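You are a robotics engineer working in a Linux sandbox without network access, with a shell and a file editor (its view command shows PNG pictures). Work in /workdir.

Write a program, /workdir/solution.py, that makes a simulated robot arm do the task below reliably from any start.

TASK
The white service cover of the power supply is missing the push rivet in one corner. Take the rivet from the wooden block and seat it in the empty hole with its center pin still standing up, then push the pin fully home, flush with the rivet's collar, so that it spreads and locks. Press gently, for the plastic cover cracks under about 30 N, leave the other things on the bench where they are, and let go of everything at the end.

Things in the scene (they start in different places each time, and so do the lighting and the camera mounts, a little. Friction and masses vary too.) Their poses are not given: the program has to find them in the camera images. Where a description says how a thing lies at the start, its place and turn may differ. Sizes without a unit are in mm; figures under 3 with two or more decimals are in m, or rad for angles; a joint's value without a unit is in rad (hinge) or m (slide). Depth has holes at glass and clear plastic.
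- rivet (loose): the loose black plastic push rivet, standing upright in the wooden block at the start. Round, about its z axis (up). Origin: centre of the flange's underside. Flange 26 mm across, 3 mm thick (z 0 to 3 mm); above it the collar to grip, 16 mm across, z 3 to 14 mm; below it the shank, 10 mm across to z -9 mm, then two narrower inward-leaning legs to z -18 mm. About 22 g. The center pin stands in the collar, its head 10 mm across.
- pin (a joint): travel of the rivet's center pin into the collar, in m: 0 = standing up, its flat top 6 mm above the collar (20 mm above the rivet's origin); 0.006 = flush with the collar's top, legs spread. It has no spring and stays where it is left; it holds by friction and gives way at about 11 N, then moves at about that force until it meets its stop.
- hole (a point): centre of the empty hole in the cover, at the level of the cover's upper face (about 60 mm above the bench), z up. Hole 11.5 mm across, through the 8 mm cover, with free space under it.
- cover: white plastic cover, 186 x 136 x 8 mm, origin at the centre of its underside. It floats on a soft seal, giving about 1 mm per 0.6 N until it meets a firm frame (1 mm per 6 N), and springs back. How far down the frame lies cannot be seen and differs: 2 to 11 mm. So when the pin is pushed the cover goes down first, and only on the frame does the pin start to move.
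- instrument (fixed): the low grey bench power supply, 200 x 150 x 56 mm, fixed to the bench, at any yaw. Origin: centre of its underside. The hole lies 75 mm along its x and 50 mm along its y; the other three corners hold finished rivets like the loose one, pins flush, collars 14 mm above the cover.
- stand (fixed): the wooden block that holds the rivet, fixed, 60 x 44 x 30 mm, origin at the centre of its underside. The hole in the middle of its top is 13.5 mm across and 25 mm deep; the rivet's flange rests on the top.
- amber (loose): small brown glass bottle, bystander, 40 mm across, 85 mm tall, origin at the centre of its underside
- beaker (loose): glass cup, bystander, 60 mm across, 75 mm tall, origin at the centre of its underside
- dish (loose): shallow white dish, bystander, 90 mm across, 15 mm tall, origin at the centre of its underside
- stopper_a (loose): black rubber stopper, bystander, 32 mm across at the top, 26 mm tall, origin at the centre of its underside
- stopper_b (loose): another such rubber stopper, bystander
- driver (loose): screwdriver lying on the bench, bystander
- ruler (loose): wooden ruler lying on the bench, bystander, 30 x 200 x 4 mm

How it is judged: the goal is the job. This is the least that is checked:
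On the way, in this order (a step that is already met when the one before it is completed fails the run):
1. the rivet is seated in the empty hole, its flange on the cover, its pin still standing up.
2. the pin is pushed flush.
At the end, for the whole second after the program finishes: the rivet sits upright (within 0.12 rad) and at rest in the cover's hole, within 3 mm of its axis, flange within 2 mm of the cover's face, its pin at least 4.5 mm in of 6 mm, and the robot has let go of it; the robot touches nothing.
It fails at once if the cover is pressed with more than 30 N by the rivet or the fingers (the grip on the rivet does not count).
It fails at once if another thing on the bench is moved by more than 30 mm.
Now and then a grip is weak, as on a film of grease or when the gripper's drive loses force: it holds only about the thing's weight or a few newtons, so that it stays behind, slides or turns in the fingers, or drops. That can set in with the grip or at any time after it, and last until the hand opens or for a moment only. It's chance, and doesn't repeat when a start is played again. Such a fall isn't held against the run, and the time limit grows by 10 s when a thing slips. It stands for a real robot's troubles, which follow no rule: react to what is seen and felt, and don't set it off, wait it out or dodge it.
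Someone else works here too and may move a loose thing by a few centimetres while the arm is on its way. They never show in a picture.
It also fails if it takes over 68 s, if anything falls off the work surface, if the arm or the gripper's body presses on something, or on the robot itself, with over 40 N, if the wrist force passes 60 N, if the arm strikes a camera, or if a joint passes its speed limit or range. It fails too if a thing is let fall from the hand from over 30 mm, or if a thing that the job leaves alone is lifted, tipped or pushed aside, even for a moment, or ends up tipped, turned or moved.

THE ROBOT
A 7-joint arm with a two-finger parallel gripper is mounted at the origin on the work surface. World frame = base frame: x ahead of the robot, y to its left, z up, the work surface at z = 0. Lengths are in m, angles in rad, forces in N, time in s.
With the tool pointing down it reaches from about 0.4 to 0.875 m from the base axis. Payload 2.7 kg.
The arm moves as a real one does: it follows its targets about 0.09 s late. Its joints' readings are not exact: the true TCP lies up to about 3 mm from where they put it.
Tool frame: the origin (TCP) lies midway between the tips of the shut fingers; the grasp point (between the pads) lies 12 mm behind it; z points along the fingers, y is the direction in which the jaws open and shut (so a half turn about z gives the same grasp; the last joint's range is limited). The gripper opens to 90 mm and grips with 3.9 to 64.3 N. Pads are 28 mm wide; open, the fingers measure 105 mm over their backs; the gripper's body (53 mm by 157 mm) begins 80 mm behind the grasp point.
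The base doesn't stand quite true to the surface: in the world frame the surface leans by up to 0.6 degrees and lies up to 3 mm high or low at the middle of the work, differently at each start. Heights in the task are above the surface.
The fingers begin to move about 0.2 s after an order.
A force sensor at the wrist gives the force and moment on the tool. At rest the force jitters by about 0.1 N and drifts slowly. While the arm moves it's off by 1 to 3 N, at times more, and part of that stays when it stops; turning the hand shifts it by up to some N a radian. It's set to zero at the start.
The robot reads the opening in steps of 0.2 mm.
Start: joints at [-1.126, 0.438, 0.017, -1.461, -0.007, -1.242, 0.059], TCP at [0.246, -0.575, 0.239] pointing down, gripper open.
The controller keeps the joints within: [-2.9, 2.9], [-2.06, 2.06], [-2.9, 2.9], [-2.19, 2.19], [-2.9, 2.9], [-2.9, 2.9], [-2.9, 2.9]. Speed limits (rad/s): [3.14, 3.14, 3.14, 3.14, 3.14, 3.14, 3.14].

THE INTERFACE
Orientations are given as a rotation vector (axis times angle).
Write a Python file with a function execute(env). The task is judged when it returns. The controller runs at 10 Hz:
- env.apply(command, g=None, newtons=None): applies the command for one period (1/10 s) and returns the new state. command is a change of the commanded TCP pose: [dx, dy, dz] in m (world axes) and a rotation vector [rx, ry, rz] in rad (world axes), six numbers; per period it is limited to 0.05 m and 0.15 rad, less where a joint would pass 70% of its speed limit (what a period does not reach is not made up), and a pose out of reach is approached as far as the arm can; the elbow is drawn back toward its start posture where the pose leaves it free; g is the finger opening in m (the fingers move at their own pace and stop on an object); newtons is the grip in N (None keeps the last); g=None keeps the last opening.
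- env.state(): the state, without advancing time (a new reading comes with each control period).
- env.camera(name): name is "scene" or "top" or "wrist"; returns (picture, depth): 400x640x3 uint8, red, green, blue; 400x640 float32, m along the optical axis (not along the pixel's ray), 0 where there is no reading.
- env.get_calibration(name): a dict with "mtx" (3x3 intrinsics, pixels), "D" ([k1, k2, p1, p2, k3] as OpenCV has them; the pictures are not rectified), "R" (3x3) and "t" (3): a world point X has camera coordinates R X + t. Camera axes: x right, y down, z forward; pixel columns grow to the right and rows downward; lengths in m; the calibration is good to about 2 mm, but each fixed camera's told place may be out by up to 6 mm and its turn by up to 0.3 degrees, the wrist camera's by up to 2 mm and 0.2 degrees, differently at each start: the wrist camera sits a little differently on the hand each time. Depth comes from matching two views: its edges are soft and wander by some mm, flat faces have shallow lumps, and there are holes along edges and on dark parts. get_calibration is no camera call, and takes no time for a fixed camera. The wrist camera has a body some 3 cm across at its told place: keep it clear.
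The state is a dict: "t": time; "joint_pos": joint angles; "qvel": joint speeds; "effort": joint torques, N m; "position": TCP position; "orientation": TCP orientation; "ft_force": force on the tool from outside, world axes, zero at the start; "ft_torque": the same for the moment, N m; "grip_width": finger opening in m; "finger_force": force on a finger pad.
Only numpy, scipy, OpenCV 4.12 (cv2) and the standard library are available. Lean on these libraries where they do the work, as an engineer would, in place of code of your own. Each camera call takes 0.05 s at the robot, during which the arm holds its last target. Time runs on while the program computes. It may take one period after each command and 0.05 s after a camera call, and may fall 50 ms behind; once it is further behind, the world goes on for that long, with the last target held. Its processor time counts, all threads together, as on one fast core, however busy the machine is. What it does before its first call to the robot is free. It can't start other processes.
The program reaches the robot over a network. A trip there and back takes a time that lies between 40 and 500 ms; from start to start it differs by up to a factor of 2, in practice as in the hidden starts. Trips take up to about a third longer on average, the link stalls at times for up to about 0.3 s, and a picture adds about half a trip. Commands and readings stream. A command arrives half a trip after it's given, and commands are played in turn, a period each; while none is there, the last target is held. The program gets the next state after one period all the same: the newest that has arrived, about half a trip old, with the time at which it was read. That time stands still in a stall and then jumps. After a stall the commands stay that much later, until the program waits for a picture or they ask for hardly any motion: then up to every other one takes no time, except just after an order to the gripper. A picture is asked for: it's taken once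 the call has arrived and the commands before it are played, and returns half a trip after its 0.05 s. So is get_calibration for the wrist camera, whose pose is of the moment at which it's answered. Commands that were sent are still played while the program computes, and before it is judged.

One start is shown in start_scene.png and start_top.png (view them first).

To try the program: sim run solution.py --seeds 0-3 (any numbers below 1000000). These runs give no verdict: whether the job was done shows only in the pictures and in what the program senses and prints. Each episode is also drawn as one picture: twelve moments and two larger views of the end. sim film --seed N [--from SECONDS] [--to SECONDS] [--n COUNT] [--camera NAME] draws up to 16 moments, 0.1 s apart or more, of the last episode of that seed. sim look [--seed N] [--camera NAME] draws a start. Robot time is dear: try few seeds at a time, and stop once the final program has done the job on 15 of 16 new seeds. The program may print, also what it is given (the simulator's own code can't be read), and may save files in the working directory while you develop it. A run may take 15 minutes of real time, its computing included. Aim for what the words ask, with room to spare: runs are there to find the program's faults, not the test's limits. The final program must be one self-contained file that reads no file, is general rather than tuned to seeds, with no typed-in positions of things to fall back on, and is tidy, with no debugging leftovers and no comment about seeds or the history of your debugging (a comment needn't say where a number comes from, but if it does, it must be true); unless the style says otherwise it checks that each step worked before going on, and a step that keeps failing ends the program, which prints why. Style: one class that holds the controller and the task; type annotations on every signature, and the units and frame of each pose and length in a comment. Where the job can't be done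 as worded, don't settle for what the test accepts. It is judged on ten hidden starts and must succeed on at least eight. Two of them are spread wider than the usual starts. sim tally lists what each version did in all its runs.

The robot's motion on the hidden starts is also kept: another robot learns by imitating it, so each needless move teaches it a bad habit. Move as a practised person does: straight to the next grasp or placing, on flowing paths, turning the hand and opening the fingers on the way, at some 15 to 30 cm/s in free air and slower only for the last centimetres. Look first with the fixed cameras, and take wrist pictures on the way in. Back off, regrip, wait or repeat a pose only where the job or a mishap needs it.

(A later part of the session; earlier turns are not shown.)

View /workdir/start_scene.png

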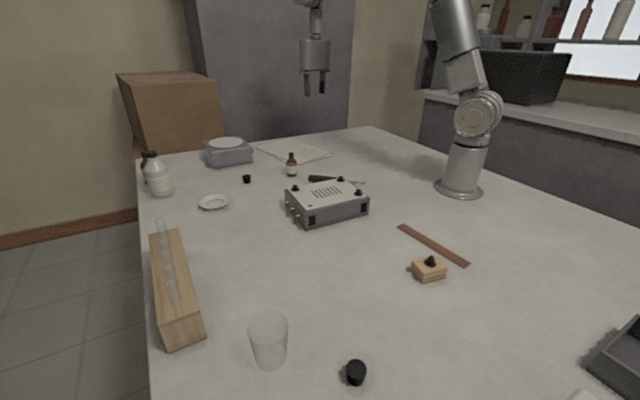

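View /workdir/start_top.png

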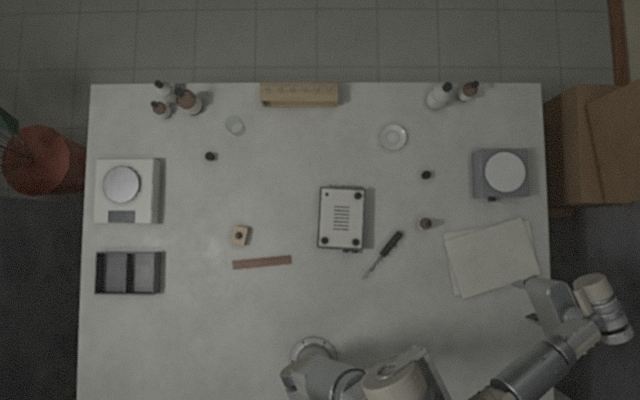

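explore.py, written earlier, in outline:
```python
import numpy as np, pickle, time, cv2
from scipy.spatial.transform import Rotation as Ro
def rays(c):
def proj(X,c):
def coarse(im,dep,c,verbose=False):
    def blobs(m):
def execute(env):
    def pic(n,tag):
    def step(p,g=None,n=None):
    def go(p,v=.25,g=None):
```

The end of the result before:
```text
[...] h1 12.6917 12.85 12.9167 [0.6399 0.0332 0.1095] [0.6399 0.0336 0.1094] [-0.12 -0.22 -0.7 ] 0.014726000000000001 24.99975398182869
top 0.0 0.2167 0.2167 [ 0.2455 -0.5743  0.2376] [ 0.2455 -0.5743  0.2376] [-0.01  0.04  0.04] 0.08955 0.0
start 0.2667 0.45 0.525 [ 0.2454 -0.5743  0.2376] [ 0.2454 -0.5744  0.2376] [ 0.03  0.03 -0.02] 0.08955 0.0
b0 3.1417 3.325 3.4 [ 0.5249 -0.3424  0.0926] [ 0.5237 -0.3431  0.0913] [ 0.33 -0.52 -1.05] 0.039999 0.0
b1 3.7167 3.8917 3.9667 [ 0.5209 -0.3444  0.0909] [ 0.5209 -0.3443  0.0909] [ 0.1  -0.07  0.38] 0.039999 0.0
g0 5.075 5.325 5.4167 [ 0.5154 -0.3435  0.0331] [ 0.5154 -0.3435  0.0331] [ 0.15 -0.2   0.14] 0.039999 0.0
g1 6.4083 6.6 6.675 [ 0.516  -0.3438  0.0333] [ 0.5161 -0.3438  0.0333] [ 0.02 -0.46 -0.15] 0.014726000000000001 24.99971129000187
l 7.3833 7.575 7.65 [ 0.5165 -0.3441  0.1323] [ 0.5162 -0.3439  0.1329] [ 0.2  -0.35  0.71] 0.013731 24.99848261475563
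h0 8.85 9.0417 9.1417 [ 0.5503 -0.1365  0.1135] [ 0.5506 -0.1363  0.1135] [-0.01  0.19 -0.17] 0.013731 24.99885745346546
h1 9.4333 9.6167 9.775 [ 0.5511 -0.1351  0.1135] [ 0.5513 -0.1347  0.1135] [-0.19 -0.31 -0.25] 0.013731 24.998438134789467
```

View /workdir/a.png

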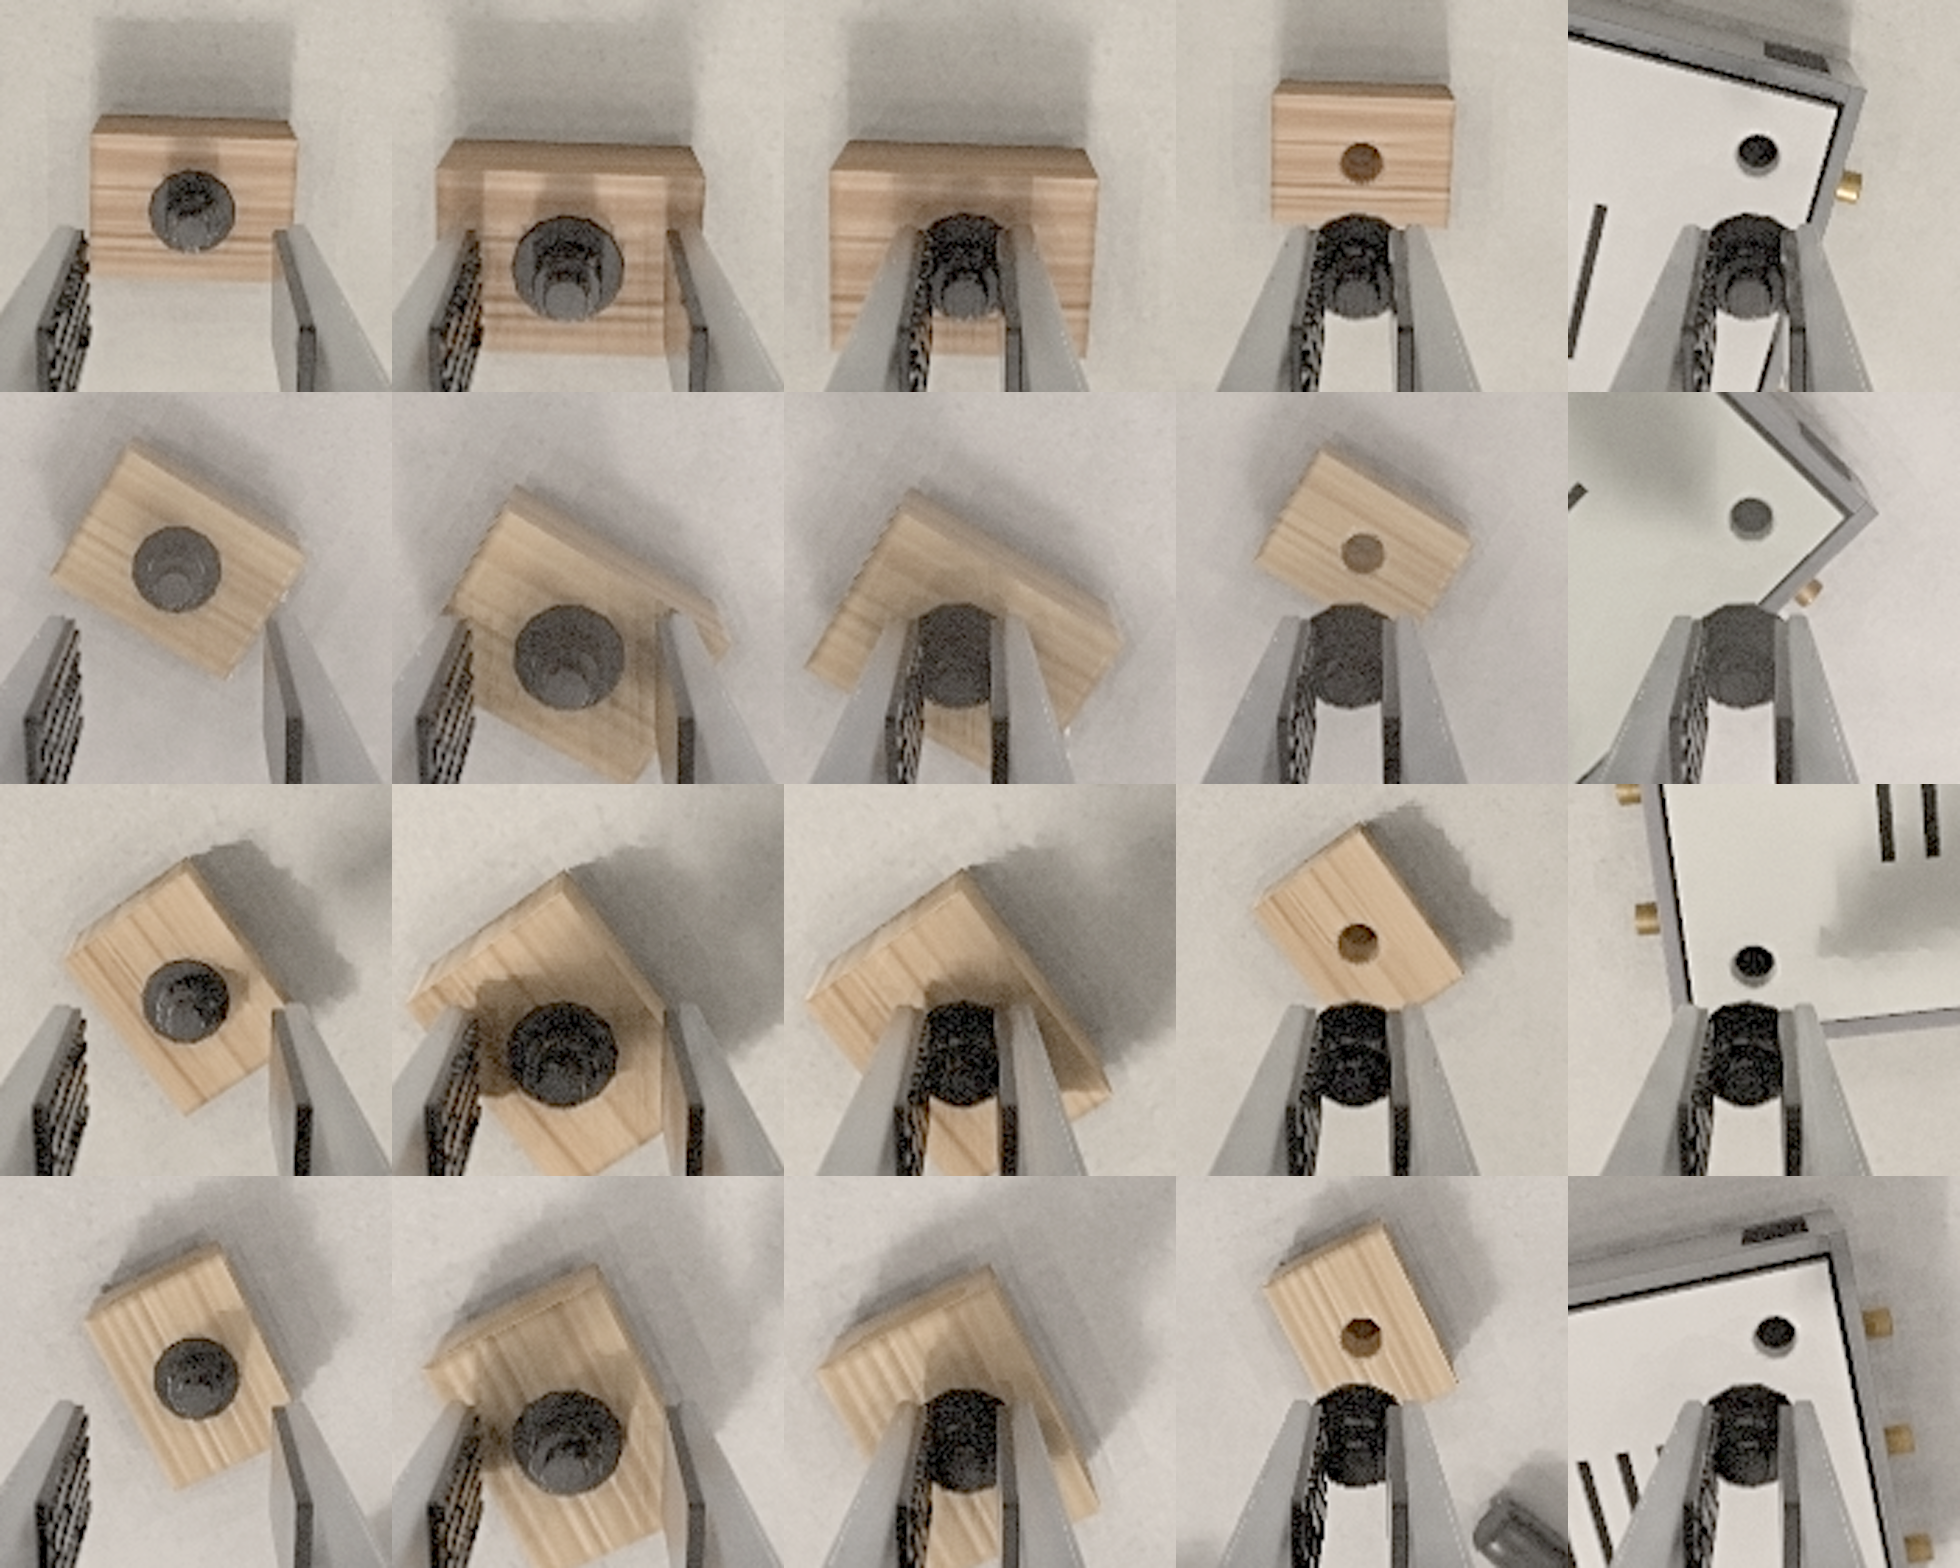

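```bash
cd /workdir; cat > v3.py <<'E'
import numpy as np,pickle,glob,cv2
from explore import *
np.set_printoptions(suppress=True,linewidth=200)
rows=[]
for k,f in enumerate(sorted(glob.glob('data/e_*'))):
    L=pickle.load(open(f,'rb'));r=[]
    if k==0:
      for c,g,s in L['log']: print(round(s['t'],2),(c*1e3).round(1),(s['position']*1e3).round(1),s['ft_force'].round(1),round(s['grip_width']*1e3,1),round(s['finger_force'],1),np.degrees((Ro.from_rotvec(s['orientation'])*Ro.from_rotvec(L['log'][0][2]['orientation']).inv()).as_rotvec()).round(2))
    for p in L['pics']:
        if p['tag'] in('b1','g0','g1','l','h1'):
            c=p['c'];P=(rays(c)*p['dep'][...,None]-c['t'])@c['R'];z0={'l':p['s']['position'][2]-.03,'h1':.05}.get(p['tag'],.02)
            h=cv2.applyColorMap(np.clip((P[...,2]-z0)/(.02 if p['tag']=='h1' else .05)*255,0,255).astype('u1'),cv2.COLORMAP_TURBO);h[p['dep']==0]=0
            r.append(cv2.resize(h[130:310,225:405],None,fx=2,fy=2,interpolation=cv2.INTER_NEAREST))
    rows.append(np.hstack(r))
cv2.imwrite('a.png',np.vstack(rows))
E
python3 v3.py
```

View /workdir/a.png

View /workdir/pics/film_10_3.png

```text
0.52 [ 247.1 -572.9  237.2] [ 245.4 -574.3  237.6] [ 0.1 -0.1 -0.1] 89.6 0.0 [0. 0. 0.]
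0.62 [ 251.8 -568.7  235.9] [ 245.4 -574.4  237.8] [-0.2 -0.  -0.2] 89.6 0.0 [-0.02 -0.01 -0.06]
0.72 [ 259.3 -562.1  233.9] [ 247.5 -573.7  239. ] [-1.1 -0.  -0.4] 88.8 0.0 [-0.13 -0.06 -0.21]
0.82 [ 269.2 -553.3  231.2] [ 254.3 -569.6  238.7] [-0.8 -0.5  0.4] 78.4 0.0 [-0.36 -0.18 -0.26]
0.93 [ 281.4 -542.6  227.9] [ 261.8 -561.5  235.6] [-0.4 -0.5 -0.8] 66.9 0.0 [-0.25 -0.12 -0.28]
1.02 [ 295.3 -530.2  224.2] [ 271.  -552.2  232.2] [ 0.1 -0.1 -0.2] 55.7 0.0 [-0.17 -0.09 -0.32]
1.12 [ 310.8 -516.5  220. ] [ 285.9 -539.1  228. ] [-0.3  0.4 -0.2] 43.4 0.0 [-0.1 -0.1 -0.2]
1.23 [ 327.5 -501.7  215.5] [ 301.  -525.8  223.9] [ 0.2 -0.  -0.2] 40.4 0.0 [-0.09 -0.09 -0.11]
1.32 [ 345.2 -486.1  210.7] [ 317.  -511.7  219.7] [-1.1  0.1 -0.4] 40.0 0.0 [-0.09 -0.09 -0.1 ]
1.43 [ 363.4 -470.   205.8] [ 334.1 -496.6  215.1] [-0.1 -0.3 -1.4] 40.0 0.0 [-0.09 -0.09 -0.09]
1.52 [ 382.  -453.5  200.8] [ 351.9 -480.7  210.3] [-0.7  0.6  0.3] 40.0 0.0 [-0.08 -0.1  -0.09]
1.62 [ 400.6 -437.1  195.7] [ 368.7 -465.8  205.9] [-0.4  0.8  0.3] 40.0 0.0 [-0.08 -0.1  -0.08]
1.73 [ 418.8 -421.   190.8] [ 388.9 -447.9  201.6] [ 0.4  0.8 -0.7] 40.0 0.0 [-0.16 -0.17 -0.07]
1.83 [ 436.5 -405.4  186.1] [ 409.1 -430.4  198.8] [-0.1  0.4 -0.1] 40.0 0.0 [-0.33 -0.35 -0.06]
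1.93 [ 453.2 -390.6  181.5] [ 425.8 -415.8  195.9] [ 1.   0.5 -0.1] 40.0 0.0 [-0.43 -0.47 -0.04]
2.02 [ 468.7 -376.9  177.4] [ 443.2 -400.4  191.6] [ 0.7  0.3 -0.6] 40.0 0.0 [-0.43 -0.5  -0.03]
2.12 [ 482.7 -364.5  173.6] [ 457.8 -386.7  187.1] [-0.6 -0.1  0.6] 40.0 0.0 [-0.37 -0.46 -0.01]
2.23 [ 494.8 -353.8  170.3] [ 472.5 -371.   181.3] [-0.7 -0.2  0.2] 40.0 0.0 [-0.23 -0.29  0.  ]
2.33 [ 504.7 -345.   167.6] [ 484.4 -358.2  176.2] [-0.1  1.2  0.1] 40.0 0.0 [-0.11 -0.11  0.03]
2.43 [ 512.2 -338.4  165.6] [ 497.6 -348.3  172.3] [ 0.3  0.4 -0.7] 40.0 0.0 [-0.13 -0.12  0.04]
2.52 [ 516.9 -334.2  164.3] [ 506.7 -341.8  169.2] [-0.5 -0.1 -0.2] 40.0 0.0 [-0.11 -0.1   0.05]
2.62 [ 518.6 -332.8  163.9] [ 513.7 -336.4  166.6] [ 0.3 -0.  -0.3] 40.0 0.0 [-0.08 -0.06  0.05]
2.73 [ 518.6 -332.8  153. ] [ 518.2 -332.8  165. ] [ 0.2  0.4 -0.9] 40.0 0.0 [-0.05 -0.04  0.13]
2.83 [ 518.6 -332.8  128.9] [ 522.4 -332.3  161.8] [-0.2  0.7  0.5] 40.0 0.0 [-0.19 -0.35  0.27]
2.93 [ 518.6 -332.8  104.8] [ 526.5 -333.   147.9] [0.7 0.7 1.3] 40.0 0.0 [-0.34 -0.77  0.38]
3.02 [ 518.6 -332.8   93.9] [ 525.8 -332.5  127.4] [-0.8 -1.6  1. ] 40.0 0.0 [-0.24 -0.65  0.38]
3.36 [ 518.6 -332.8   93.9] [ 520.8 -333.2   94.6] [-0.2 -0.2 -0.1] 40.0 0.0 [-0.11 -0.12  0.13]
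3.45 [ 518.6 -332.8   93.9] [ 519.9 -333.5   94.4] [-0.3  0.1  0.2] 40.0 0.0 [-0.14 -0.05  0.07]
3.57 [ 518.6 -332.8   93.9] [ 519.  -334.1   94.4] [-0.3  0.1 -0. ] 40.0 0.0 [-0.22  0.04  0.08]
3.91 [ 518.4 -332.6   91.4] [ 518.8 -333.4   94.4] [-0.1  0.3 -0.3] 40.0 0.0 [-0.12 -0.01  0.02]
4.01 [ 517.8 -332.3   84.8] [ 518.8 -333.2   93.9] [-0.3  0.5 -0. ] 40.0 0.0 [-0.12 -0.07  0.02]
4.1 [ 517.1 -331.8   75.5] [ 519.  -333.5   91.9] [ 0.  -0.1  0.4] 40.0 0.0 [-0.24 -0.24  0.  ]
4.21 [ 516.2 -331.3   64.8] [ 518.4 -333.1   84.2] [0.6 0.  0.6] 40.0 0.0 [-0.25 -0.26 -0.  ]
4.3 [ 515.4 -330.7   54.1] [ 517.3 -332.4   74.2] [ 0.3 -0.1  0.2] 40.0 0.0 [-0.18 -0.17  0.  ]
4.39 [ 514.6 -330.2   44.8] [ 516.2 -331.6   63.4] [-0.7  0.7 -0.3] 40.0 0.0 [-0.12 -0.08 -0.  ]
4.5 [ 514.1 -329.9   38.2] [ 515.  -330.8   51.5] [-0.   0.1 -0.5] 40.0 0.0 [-0.08 -0.01  0.  ]
4.6 [ 513.9 -329.8   35.7] [ 514.1 -330.3   42.8] [ 0.1  0.4 -0.3] 40.0 0.0 [-0.05  0.03  0.  ]
4.69 [ 513.9 -329.8   35.7] [ 513.7 -330.    37.8] [-0.5 -0.2 -0.3] 40.0 0.0 [-0.04  0.05  0.  ]
4.81 [ 513.9 -329.8   35.7] [ 513.7 -330.    36.1] [-0.2  0.  -0.2] 40.0 0.0 [-0.06  0.02  0.  ]
4.9 [ 513.9 -329.8   35.7] [ 513.6 -330.    36.1] [-0.   0.1 -0.1] 40.0 0.0 [-0.07  0.01 -0.  ]
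5.22 [ 513.9 -329.8   35.7] [ 513.4 -329.9   36.2] [-0.1  0.  -0.1] 40.0 0.0 [-0.07  0.02 -0.  ]
5.33 [ 513.9 -329.8   35.7] [ 513.5 -329.7   36.2] [ 0.   0.2 -0.4] 40.0 0.0 [-0.05  0.    0.01]
5.42 [ 513.9 -329.8   35.7] [ 513.2 -329.8   36.2] [-0.2  0.1 -0.2] 38.6 0.0 [-0.06  0.01 -0.  ]
5.53 [ 513.9 -329.8   35.7] [ 513.1 -329.7   36.3] [-0.1 -0.  -0.1] 28.9 0.0 [-0.07  0.02 -0.  ]
5.62 [ 513.9 -329.8   35.7] [ 513.1 -329.7   36.3] [ 0.1  0.1 -0.1] 18.1 0.0 [-0.06  0.02  0.  ]
5.72 [ 513.9 -329.8   35.7] [ 513.  -329.6   36.3] [-0.1 -0.  -0.3] 14.7 25.0 [-0.06  0.02  0.  ]
5.83 [ 513.9 -329.8   35.7] [ 513.1 -329.7   36.3] [-0.7  0.6  2. ] 14.7 25.0 [-0.07  0.02  0.  ]
5.93 [ 513.9 -329.8   35.7] [ 513.4 -329.9   36.3] [-0.4  0.5  1.6] 14.7 25.0 [-0.08 -0.   -0.  ]
6.02 [ 513.9 -329.8   35.7] [ 513.6 -330.1   36.3] [-0.5  0.4  1.2] 14.7 25.0 [-0.09 -0.01 -0.  ]
6.12 [ 513.9 -329.8   35.7] [ 513.8 -330.2   36.3] [-0.4  0.3  0.5] 14.7 25.0 [-0.09 -0.03 -0.  ]
6.46 [ 513.9 -329.8   41.3] [ 514.1 -330.2   36.4] [-0.1  0.2 -0.6] 14.7 25.0 [-0.1  -0.05 -0.  ]
6.54 [ 513.9 -329.8   55.5] [ 514.2 -330.3   36.7] [-0.1 -0.2 -0.5] 14.7 25.0 [-0.09 -0.03  0.02]
6.66 [ 513.9 -329.8   75.1] [ 512.6 -328.9   43.5] [ 1.9  0.3 -1.9] 14.7 25.0 [ 0.19  0.36 -0.01]
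6.74 [ 513.9 -329.8   96.4] [ 512.4 -329.3   57.9] [-0.4 -0.1 -0.4] 14.7 25.0 [ 0.16  0.39 -0.01]
6.85 [ 513.9 -329.8  115.9] [ 513.2 -329.9   81.1] [ 1.  -0.   0.4] 14.7 25.0 [ 0.06  0.25 -0.01]
6.95 [ 513.9 -329.8  130.2] [ 513.8 -330.2  102.4] [-0.4  0.   0.3] 14.7 25.0 [ 0.01  0.16 -0.01]
7.05 [ 513.9 -329.8  135.7] [ 514.2 -330.5  120.4] [-0.1 -0.5  0.7] 14.7 25.0 [-0.05  0.07 -0.01]
7.37 [ 513.9 -325.6  135.3] [ 514.1 -330.3  135.8] [ 0.1  0.3 -0.6] 14.7 25.0 [-0.07  0.01 -0.  ]
7.47 [ 513.9 -314.   134.2] [ 515.4 -328.7  136.7] [ 0.2 -0.3 -0.6] 14.7 25.0 [-0.12 -0.07  0.08]
7.58 [ 513.9 -296.5  132.5] [ 515.3 -320.9  137.1] [ 0.3 -0.5 -0.8] 14.7 25.0 [-0.14 -0.03 -0.03]
7.67 [ 514.  -274.6  130.4] [ 514.8 -306.6  135.2] [-0.8  0.1 -1.1] 14.7 25.0 [-0.1  -0.04 -0.07]
7.78 [ 514.  -249.7  128. ] [ 514.4 -285.5  132.8] [-0.2  0.1 -0.3] 14.7 25.0 [-0.08 -0.01 -0.02]
7.88 [ 514.  -223.4  125.4] [ 514.4 -261.9  130.7] [0.2 0.8 0.5] 14.7 25.0 [-0.08 -0.01  0.  ]
7.97 [ 514.1 -197.   122.9] [ 514.5 -236.1  128.3] [-0.7 -0.2 -0.4] 14.7 25.0 [-0.07 -0.01  0.02]
8.07 [ 514.1 -172.1  120.5] [ 514.3 -212.1  126.1] [-0.6  1.2 -0.3] 14.7 25.0 [-0.08 -0.01  0.  ]
8.17 [ 514.1 -150.2  118.4] [ 513.9 -186.7  123.7] [-1.2  0.1  0. ] 14.7 25.0 [-0.08 -0.01 -0.06]
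8.28 [ 514.2 -132.7  116.7] [ 513.5 -161.8  121.3] [ 0.2  0.3 -0.3] 14.7 25.0 [-0.08 -0.   -0.15]
8.37 [ 514.2 -121.1  115.6] [ 513.2 -143.9  119.5] [-0.6 -0.9 -0.5] 14.7 25.0 [-0.09  0.   -0.2 ]
8.47 [ 514.2 -117.   115.2] [ 513.1 -129.2  118. ] [-0.6  0.1 -0.4] 14.7 25.0 [-0.09 -0.01 -0.22]
8.8 [ 514.2 -117.   115.2] [ 513.8 -118.1  116.5] [-0.  -0.1 -0.5] 14.7 25.0 [-0.09 -0.06 -0.2 ]
8.89 [ 514.2 -117.   115.2] [ 514.  -117.7  116.5] [-0.2 -0.1 -0.3] 14.7 25.0 [-0.08 -0.07 -0.15]
8.98 [ 514.2 -117.   115.2] [ 514.  -117.6  116.5] [-0.3 -0.1 -0.1] 14.7 25.0 [-0.07 -0.07 -0.14]
```

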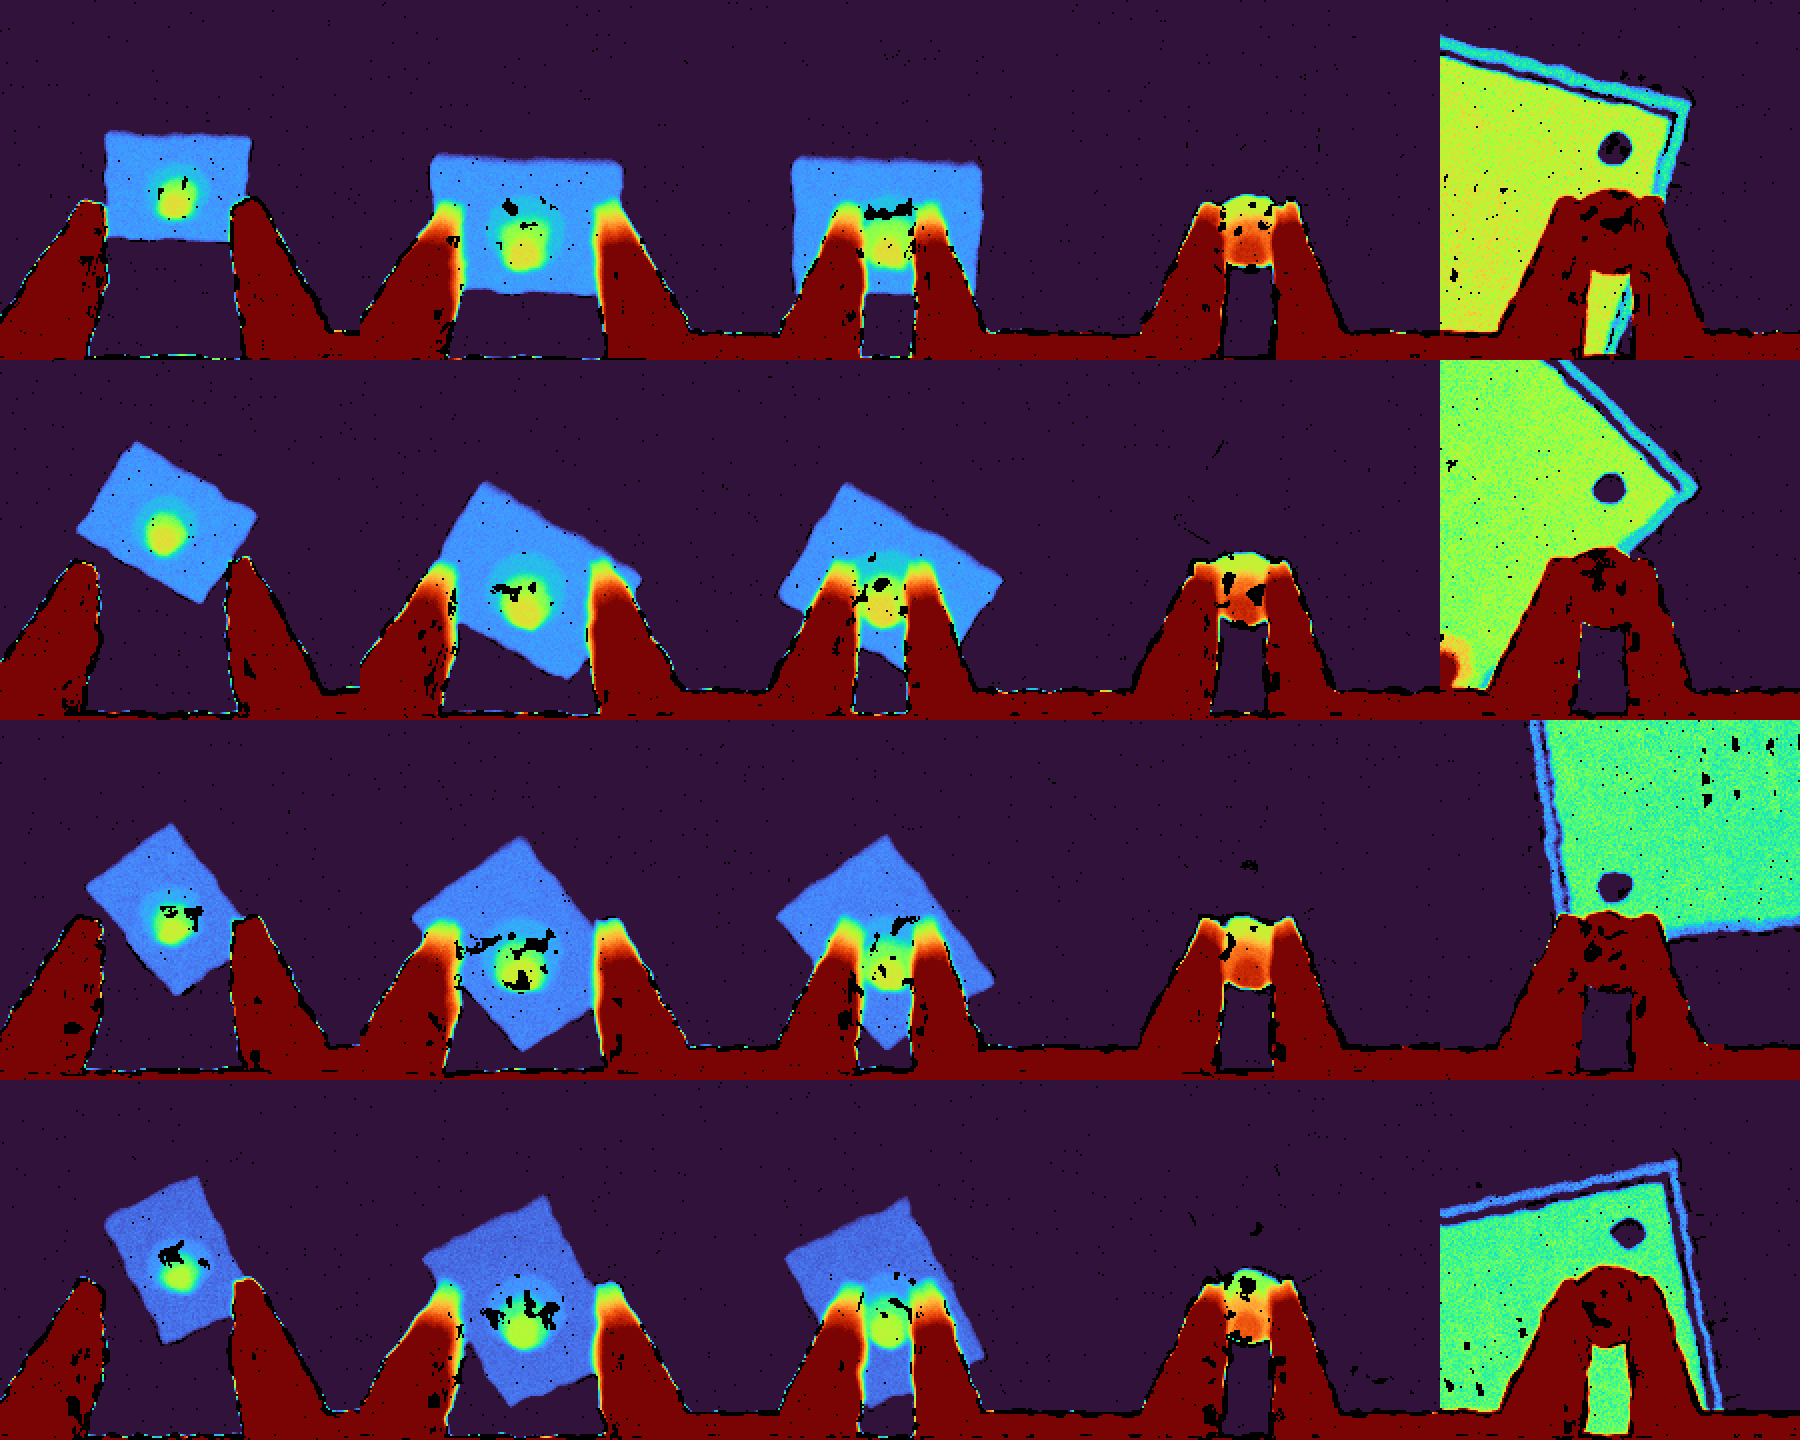

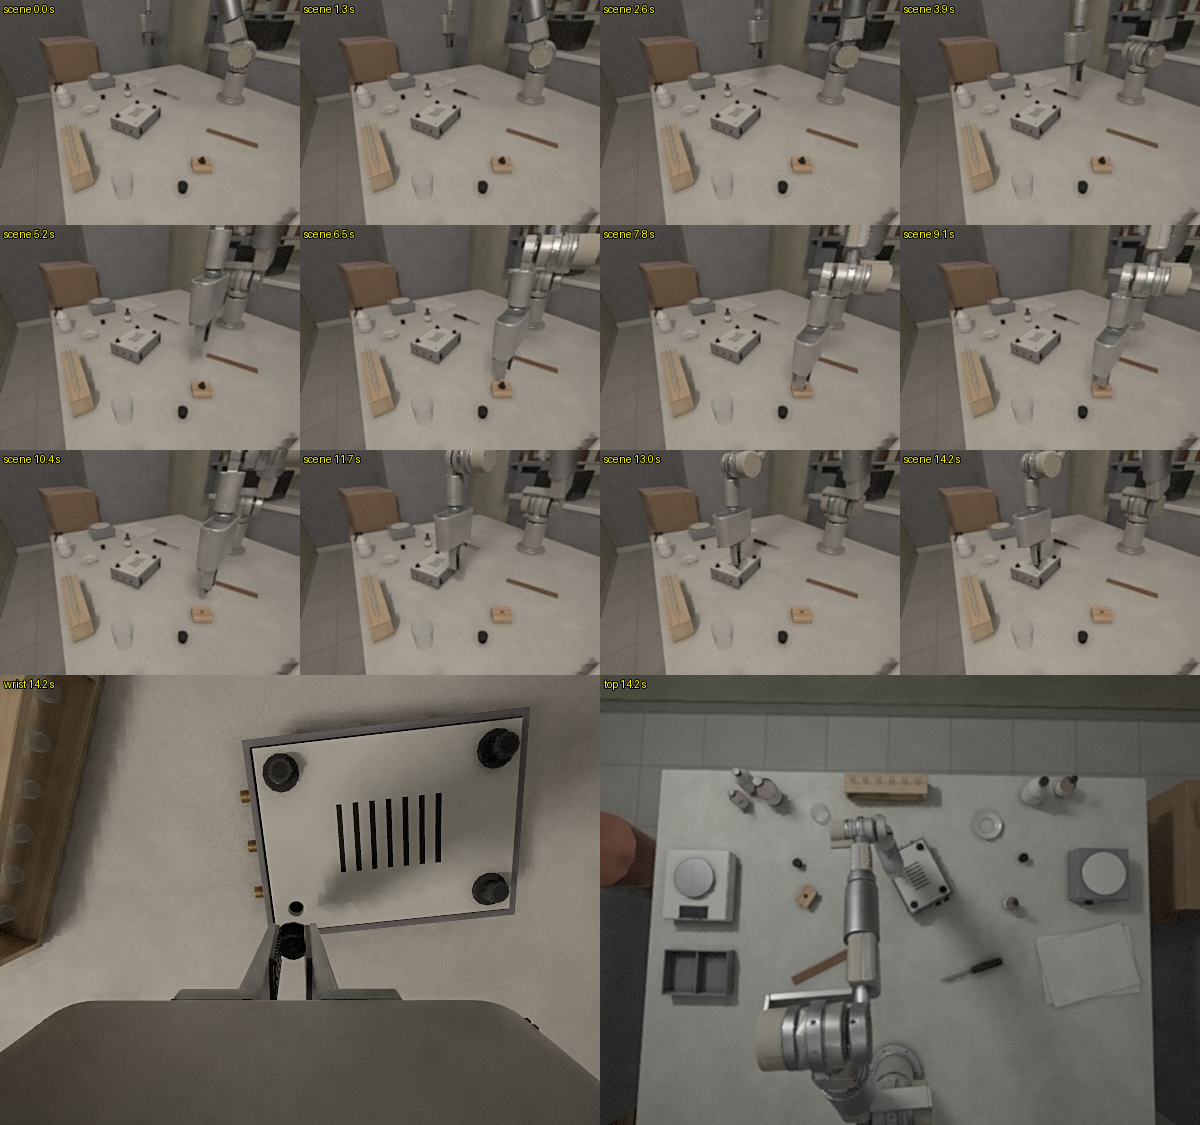

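```bash
cd /workdir; cat > fit.py <<'E'
import numpy as np,pickle,glob,cv2,time
from types import SimpleNamespace as NS
from scipy.optimize import least_squares
from scipy.spatial.transform import Rotation as Ro
from scipy import ndimage
np.set_printoptions(suppress=True,linewidth=200,precision=2)
UP=np.array([0,0,1.])
PARTS=np.array([[13,0,3],[8,3,14],[5,14,20],[5,-9,0],[3.5,-18,-9]])*1e-3
def view(p):
    c=p['c'];return NS(im=p['im'],dep=p['dep'],K=c['mtx'],D=c['D'],R=c['R'],eye=-c['R'].T@c['t'],tcp=p['s2']['position'],hand=Ro.from_rotvec(p['s2']['orientation']).as_matrix(),gap=p['s']['grip_width'])
def proj(v,X): return cv2.projectPoints((np.reshape(X,(-1,3))-v.eye)@v.R.T,np.zeros(3),np.zeros(3),v.K,v.D)[0].reshape(-1,2)
def rays(v,px):
    n=cv2.undistortPoints(np.reshape(px,(-1,1,2)).astype(float),v.K,v.D).reshape(-1,2);return np.c_[n,np.ones(len(n))]@v.R
def sdf(P,o,a):
    rel=P-o;z=rel@a;r=np.sqrt(np.maximum((rel*rel).sum(-1)-z*z,0))
    dr=r[...,None]-PARTS[:,0];dz=np.maximum(PARTS[:,1]-z[...,None],z[...,None]-PARTS[:,2])
    return (np.hypot(np.maximum(dr,0),np.maximum(dz,0))+np.minimum(np.maximum(dr,dz),0)).min(-1)
def hidden(v,d):
    e=(v.eye-v.tcp)@v.hand;d=d@v.hand
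    z=np.linspace(-.06,0.001,16);P=e+d[:,None]*((z-e[2])/d[:,2:])[...,None]
    return ((abs(P[...,1])>v.gap/2-.002)&(abs(P[...,1])<v.gap/2+.012)&(abs(P[...,0])<np.minimum(.011-.3*z,.016))).any(1)
def fit(v,o,a,dbg=None):
    c=proj(v,o+a*.003)[0];h=int(v.K[0,0]*.026/np.linalg.norm(o-v.eye));u0,v0=np.round(c).astype(int)-h
    g=cv2.GaussianBlur(v.im[v0:v0+2*h+1,u0:u0+2*h+1,0].astype('f4'),(0,0),.7);dep=v.dep[v0:v0+2*h+1,u0:u0+2*h+1]
    dark=np.median(g[h-h//4:h+h//4,h-h//4:h+h//4]);th=dark+.4*(np.percentile(g,70)-dark)
    S=3;m=(cv2.resize(g,None,fx=S,fy=S,interpolation=cv2.INTER_CUBIC)<th).astype('u1')
    cs=cv2.findContours(m,cv2.RETR_EXTERNAL,cv2.CHAIN_APPROX_NONE)[0];co=max(cs,key=lambda k:cv2.pointPolygonTest(k,(h*S,h*S),True))
    px=(co[::3,0]+.5)/S-.5+[u0,v0];d=rays(v,px);k=~hidden(v,d);px=px[k];d=d[k];d/=np.linalg.norm(d,axis=1)[:,None]
    L=v.eye+d[:,None]*(((o-v.eye)@d.T)[:,None]+np.arange(-.022,.022,.0007))[...,None]
    k=abs(sdf(L,o,a).min(1))<.007;L=L[k];px=px[k]
    ins=np.zeros_like(m);cv2.drawContours(ins,[co],0,1,-1);ins=cv2.erode(ins,np.ones((15,15),'u1'))[1::S,1::S]
    vv,uu=np.nonzero(ins&(dep>0));q=np.c_[uu+u0,vv+v0][::2];d=rays(v,q);P=v.eye+d*dep[vv,uu][::2,None];k=~hidden(v,d)&(sdf(P,o,a)<.01);P=P[k];q=q[k]
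    B=np.linalg.svd(a[None])[2][1:]
    def pose(x):
        n=a+x[3:]@B*.05;return o+x[:3]*1e-3,n/np.linalg.norm(n)
    def res(x):
        return np.r_[sdf(L,*pose(x)).min(1)/.0003,sdf(P,*pose(x))/.001]
    r=least_squares(res,np.zeros(5),loss='soft_l1',diff_step=None,max_nfev=20,ftol=1e-3)
    if dbg is not None:
        im=cv2.resize((255*(v.im[v0:v0+2*h+1,u0:u0+2*h+1,::-1]/220)**.6).clip(0,255).astype('u1'),None,fx=4,fy=4,interpolation=cv2.INTER_CUBIC)
        for p in px:cv2.circle(im,tuple(((p-[u0,v0]+.5)*4).astype(int).tolist()),1,(0,0,255))
        for p in q:cv2.circle(im,tuple(((p-[u0,v0]+.5)*4).astype(int).tolist()),0,(0,255,0))
        dbg.append(cv2.resize(im,(300,300)))
    return *pose(r.x),np.median(abs(r.fun[:len(L)]))*.3,np.median(abs(r.fun[len(L):]))
def level(v,c,r0,r1):
    g=np.mgrid[-r1:r1:.001,-r1:r1:.001].reshape(2,-1).T;g=g[(np.hypot(*g.T)>r0)&(np.hypot(*g.T)<r1)]
    px=np.round(proj(v,c+np.c_[g,0*g[:,0]])).astype(int);d=v.dep[px[:,1],px[:,0]];z=(v.eye+rays(v,px)*d[:,None])[:,2];k=(d>0)&(abs(z-c[2])<.008)
    return np.median(z[k])
def hole(v,c):
    c=c.copy();g=v.im.mean(2).astype('f4')
    for it in range(2):
        c[2]=level(v,c,.009,.016)
        G=np.mgrid[-50:51,-50:51].reshape(2,-1).T*.0005;px=proj(v,c+np.c_[G,0*G[:,0]]);o=ndimage.map_coordinates(g,px.T[::-1],order=1).reshape(101,101)
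        r=np.hypot(*np.mgrid[-20:21,-20:21])*.5;k=(r<5)/(r<5).sum()*-1.+((r>7)&(r<10))/((r>7)&(r<10)).sum()
        s=cv2.filter2D(o,-1,k)[20:-20,20:-20];i=np.unravel_index(s.argmax(),s.shape);c[:2]+=(np.array(i)-30)*.0005
    an=np.linspace(0,2*np.pi,48,endpoint=False);U=np.c_[np.cos(an),np.sin(an),0*an];rr=np.arange(.002,.0095,.0001)
    pr=ndimage.map_coordinates(g,proj(v,c+U[:,None]*rr[:,None]).T[::-1],order=1).reshape(48,-1)
    w=np.median(pr[:,-10:],1);dk=np.median(pr[:,:5]);out=[]
    tc=(v.eye-c)[:2];tc/=np.linalg.norm(tc)
    for f,lim,free in((.5,-.2,0),(.5,-.2,1),(.8,-2,1),(.5,-2,1)):
        e=np.array([rr[np.nonzero(p<dk+f*(ww-dk))[0][-1]]+.00005 for p,ww in zip(pr,w)]);k=U[:,:2]@tc>lim;E=(U[:,:2]*e[:,None])[k]*1e3
        r=least_squares(lambda x:np.hypot(*(E-x[:2]).T)-5.75-free*x[2],np.zeros(3),loss='soft_l1',f_scale=.15)
        out.append(np.r_[(c*1e3+np.r_[r.x[:2],0])@v.hand,5.75+r.x[2]])
    return out
if __name__=='__main__':
  rows=[]
  for f in sorted(glob.glob('data/e_*')):
    L=pickle.load(open(f,'rb'));dbg=[];o=L['blk'];print()
    for p in L['pics'][2:]:
        v=view(p);t=time.time()
        if p['tag'] in('g1','l','h0','h1'):o=v.tcp-[0,0,.006]
        o,a,e1,e2=fit(v,o,UP,dbg);print(p['tag'],o*1e3,'tool',(o-v.tcp)@v.hand*1e3,np.degrees(a@v.hand)[:2],round(e1,2),round(e2,2),round(time.time()-t,2),level(v,o,.015,.021)*1e3 if p['tag'][0]=='b' else '')
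        if p['tag'][0]=='h':print('   ',*hole(v,L['hole']))
    rows.append(np.hstack(dbg))
  cv2.imwrite('a.png',np.vstack(rows))
E
OMP_NUM_THREADS=1 python3 fit.py
```

View /workdir/a.png

```text

b0 [ 512.84 -335.55   32.51] tool [-0.34  9.44 62.1 ] [ 5.4  19.27] 0.41 1.27 0.4 26.35024102373923
b1 [ 514.15 -330.09   30.66] tool [-4.99  2.89 63.71] [-9.58  5.71] 0.59 0.66 0.57 29.889145370813164
g0 [ 513.86 -329.82   29.22] tool [ 0.1  -0.43  6.97] [-3.05 -0.62] 0.69 0.49 0.48 
g1 [ 513.6  -330.4    29.56] tool [0.04 0.48 6.75] [-2.31  1.05] 0.45 0.35 0.11 
l [ 512.72 -330.4   129.32] tool [-0.62  1.44  6.44] [-0.86 -1.25] 0.47 0.35 0.09 
h0 [ 512.55 -118.21  109.74] tool [-0.56  0.95  6.8 ] [-3.87  3.52] 0.91 0.52 0.09 
    [ 317.71 -427.63  -60.15    5.75] [ 317.51 -427.65  -60.15    5.91] [ 317.27 -427.68  -60.15    6.43] [ 317.55 -427.66  -60.15    5.89]
h1 [ 513.18 -115.78  110.08] tool [-0.53  1.14  6.43] [-0.87 -1.28] 0.4 0.3 0.07 
    [ 323.1  -424.27  -60.52    5.75] [ 322.99 -424.27  -60.52    5.84] [ 322.68 -424.31  -60.52    6.42] [ 322.94 -424.28  -60.52    5.87]

b0 [ 513.01 -393.41   22.43] tool [ 5.28  5.21 66.17] [12.42  1.98] 1.09 1.08 0.17 17.954254517110414
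b1 [ 516.06 -392.89   29.44] tool [ 5.99 -1.28 58.83] [-4.18 -1.73] 0.41 0.46 0.33 29.740708201651923
g0 [ 516.01 -392.87   29.32] tool [0.09 0.03 6.89] [-2.41 -1.4 ] 0.38 0.41 0.15 
g1 [ 517.48 -393.16   30.71] tool [ 0.08 -0.68  6.74] [ 0.36 -0.4 ] 0.31 0.37 0.11 
l [ 517.02 -393.38  129.08] tool [ 0.11 -0.3   6.79] [-1.48 -0.16] 0.58 0.38 0.11 
h0 [480.32   4.89 104.22] tool [1.05 1.68 7.02] [-2.14 -6.2 ] 0.72 0.57 0.17 
    [ 202.41 -445.92  -59.38    5.75] [ 202.27 -445.94  -59.38    5.87] [ 201.93 -445.91  -59.38    6.43] [ 202.09 -445.97  -59.38    5.99]
h1 [480.33   4.31 104.64] tool [0.67 0.74 6.93] [-1.08 -1.78] 0.76 0.53 0.12 
    [ 207.9  -442.93  -59.4     5.75] [ 207.69 -442.93  -59.4     5.92] [ 207.4  -442.88  -59.4     6.48] [ 207.58 -442.93  -59.4     6.  ]

b0 [531.78 288.77  26.61] tool [-0.24  4.   61.58] [ 1.65 -4.94] 0.72 1.49 0.19 20.675128547182425
b1 [530.55 294.21  27.28] tool [-6.15  1.69 60.5 ] [-5.55  0.89] 0.48 0.37 0.25 28.050048367367506
g0 [531.92 293.56  27.72] tool [ 0.1  -1.97  6.53] [-2.27  1.82] 0.55 0.64 0.18 
g1 [529.47 292.93  28.31] tool [0.07 2.3  6.39] [-2.88 -5.38] 0.47 0.47 0.13 
l [530.09 294.89 127.52] tool [-1.51  0.82  6.31] [-0.2  -0.65] 0.45 0.43 0.12 
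h0 [639.2   34.67 103.15] tool [-1.57  0.13  6.43] [0.4  1.44] 0.4 0.32 0.1 
    [ 228.7  -600.54  -56.57    5.75] [ 228.63 -600.53  -56.57    5.81] [ 228.36 -600.66  -56.57    6.34] [ 228.65 -600.61  -56.57    5.77]
h1 [639.5   35.2  103.06] tool [-1.62 -0.23  6.35] [0.49 2.44] 0.39 0.34 0.11 
    [ 225.84 -600.84  -58.07    5.75] [ 225.79 -600.83  -58.07    5.79] [ 225.51 -601.03  -58.07    6.37] [ 225.76 -600.93  -58.07    5.79]

b0 [ 516.08 -348.79   30.81] tool [ 2.16  9.33 60.45] [-0.27  8.  ] 0.93 1.16 0.16 23.834893414378293
b1 [ 516.86 -345.07   29.6 ] tool [-0.89  3.92 61.33] [ 9.57 -3.49] 0.63 0.91 0.28 26.610777836867772
g0 [ 516.42 -343.18   25.87] tool [ 0.15 -1.07  7.24] [-3.13 -0.16] 0.73 0.47 0.49 
g1 [ 514.91 -344.09   26.31] tool [-0.19  1.17  7.  ] [-0.53 -1.29] 0.27 0.4 0.12 
l [ 514.96 -343.84  122.89] tool [-0.53  1.12  9.96] [-0.6  -2.19] 0.29 0.3 0.21 
h0 [ 549.74 -136.29  103.96] tool [-0.38  0.79  9.58] [-0.61  0.53] 0.29 0.41 0.18 
    [ 347.9  -450.37  -57.14    5.75] [ 347.88 -450.37  -57.14    5.77] [ 347.55 -450.46  -57.14    6.37] [ 347.83 -450.36  -57.14    5.8 ]
h1 [ 550.69 -135.35  104.73] tool [0.38 0.81 8.8 ] [-7.28  3.83] 0.27 0.74 0.11 
    [ 353.65 -445.61  -57.38    5.75] [ 353.62 -445.61  -57.38    5.77] [ 353.33 -445.69  -57.38    6.37] [ 353.58 -445.61  -57.38    5.8 ]
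```

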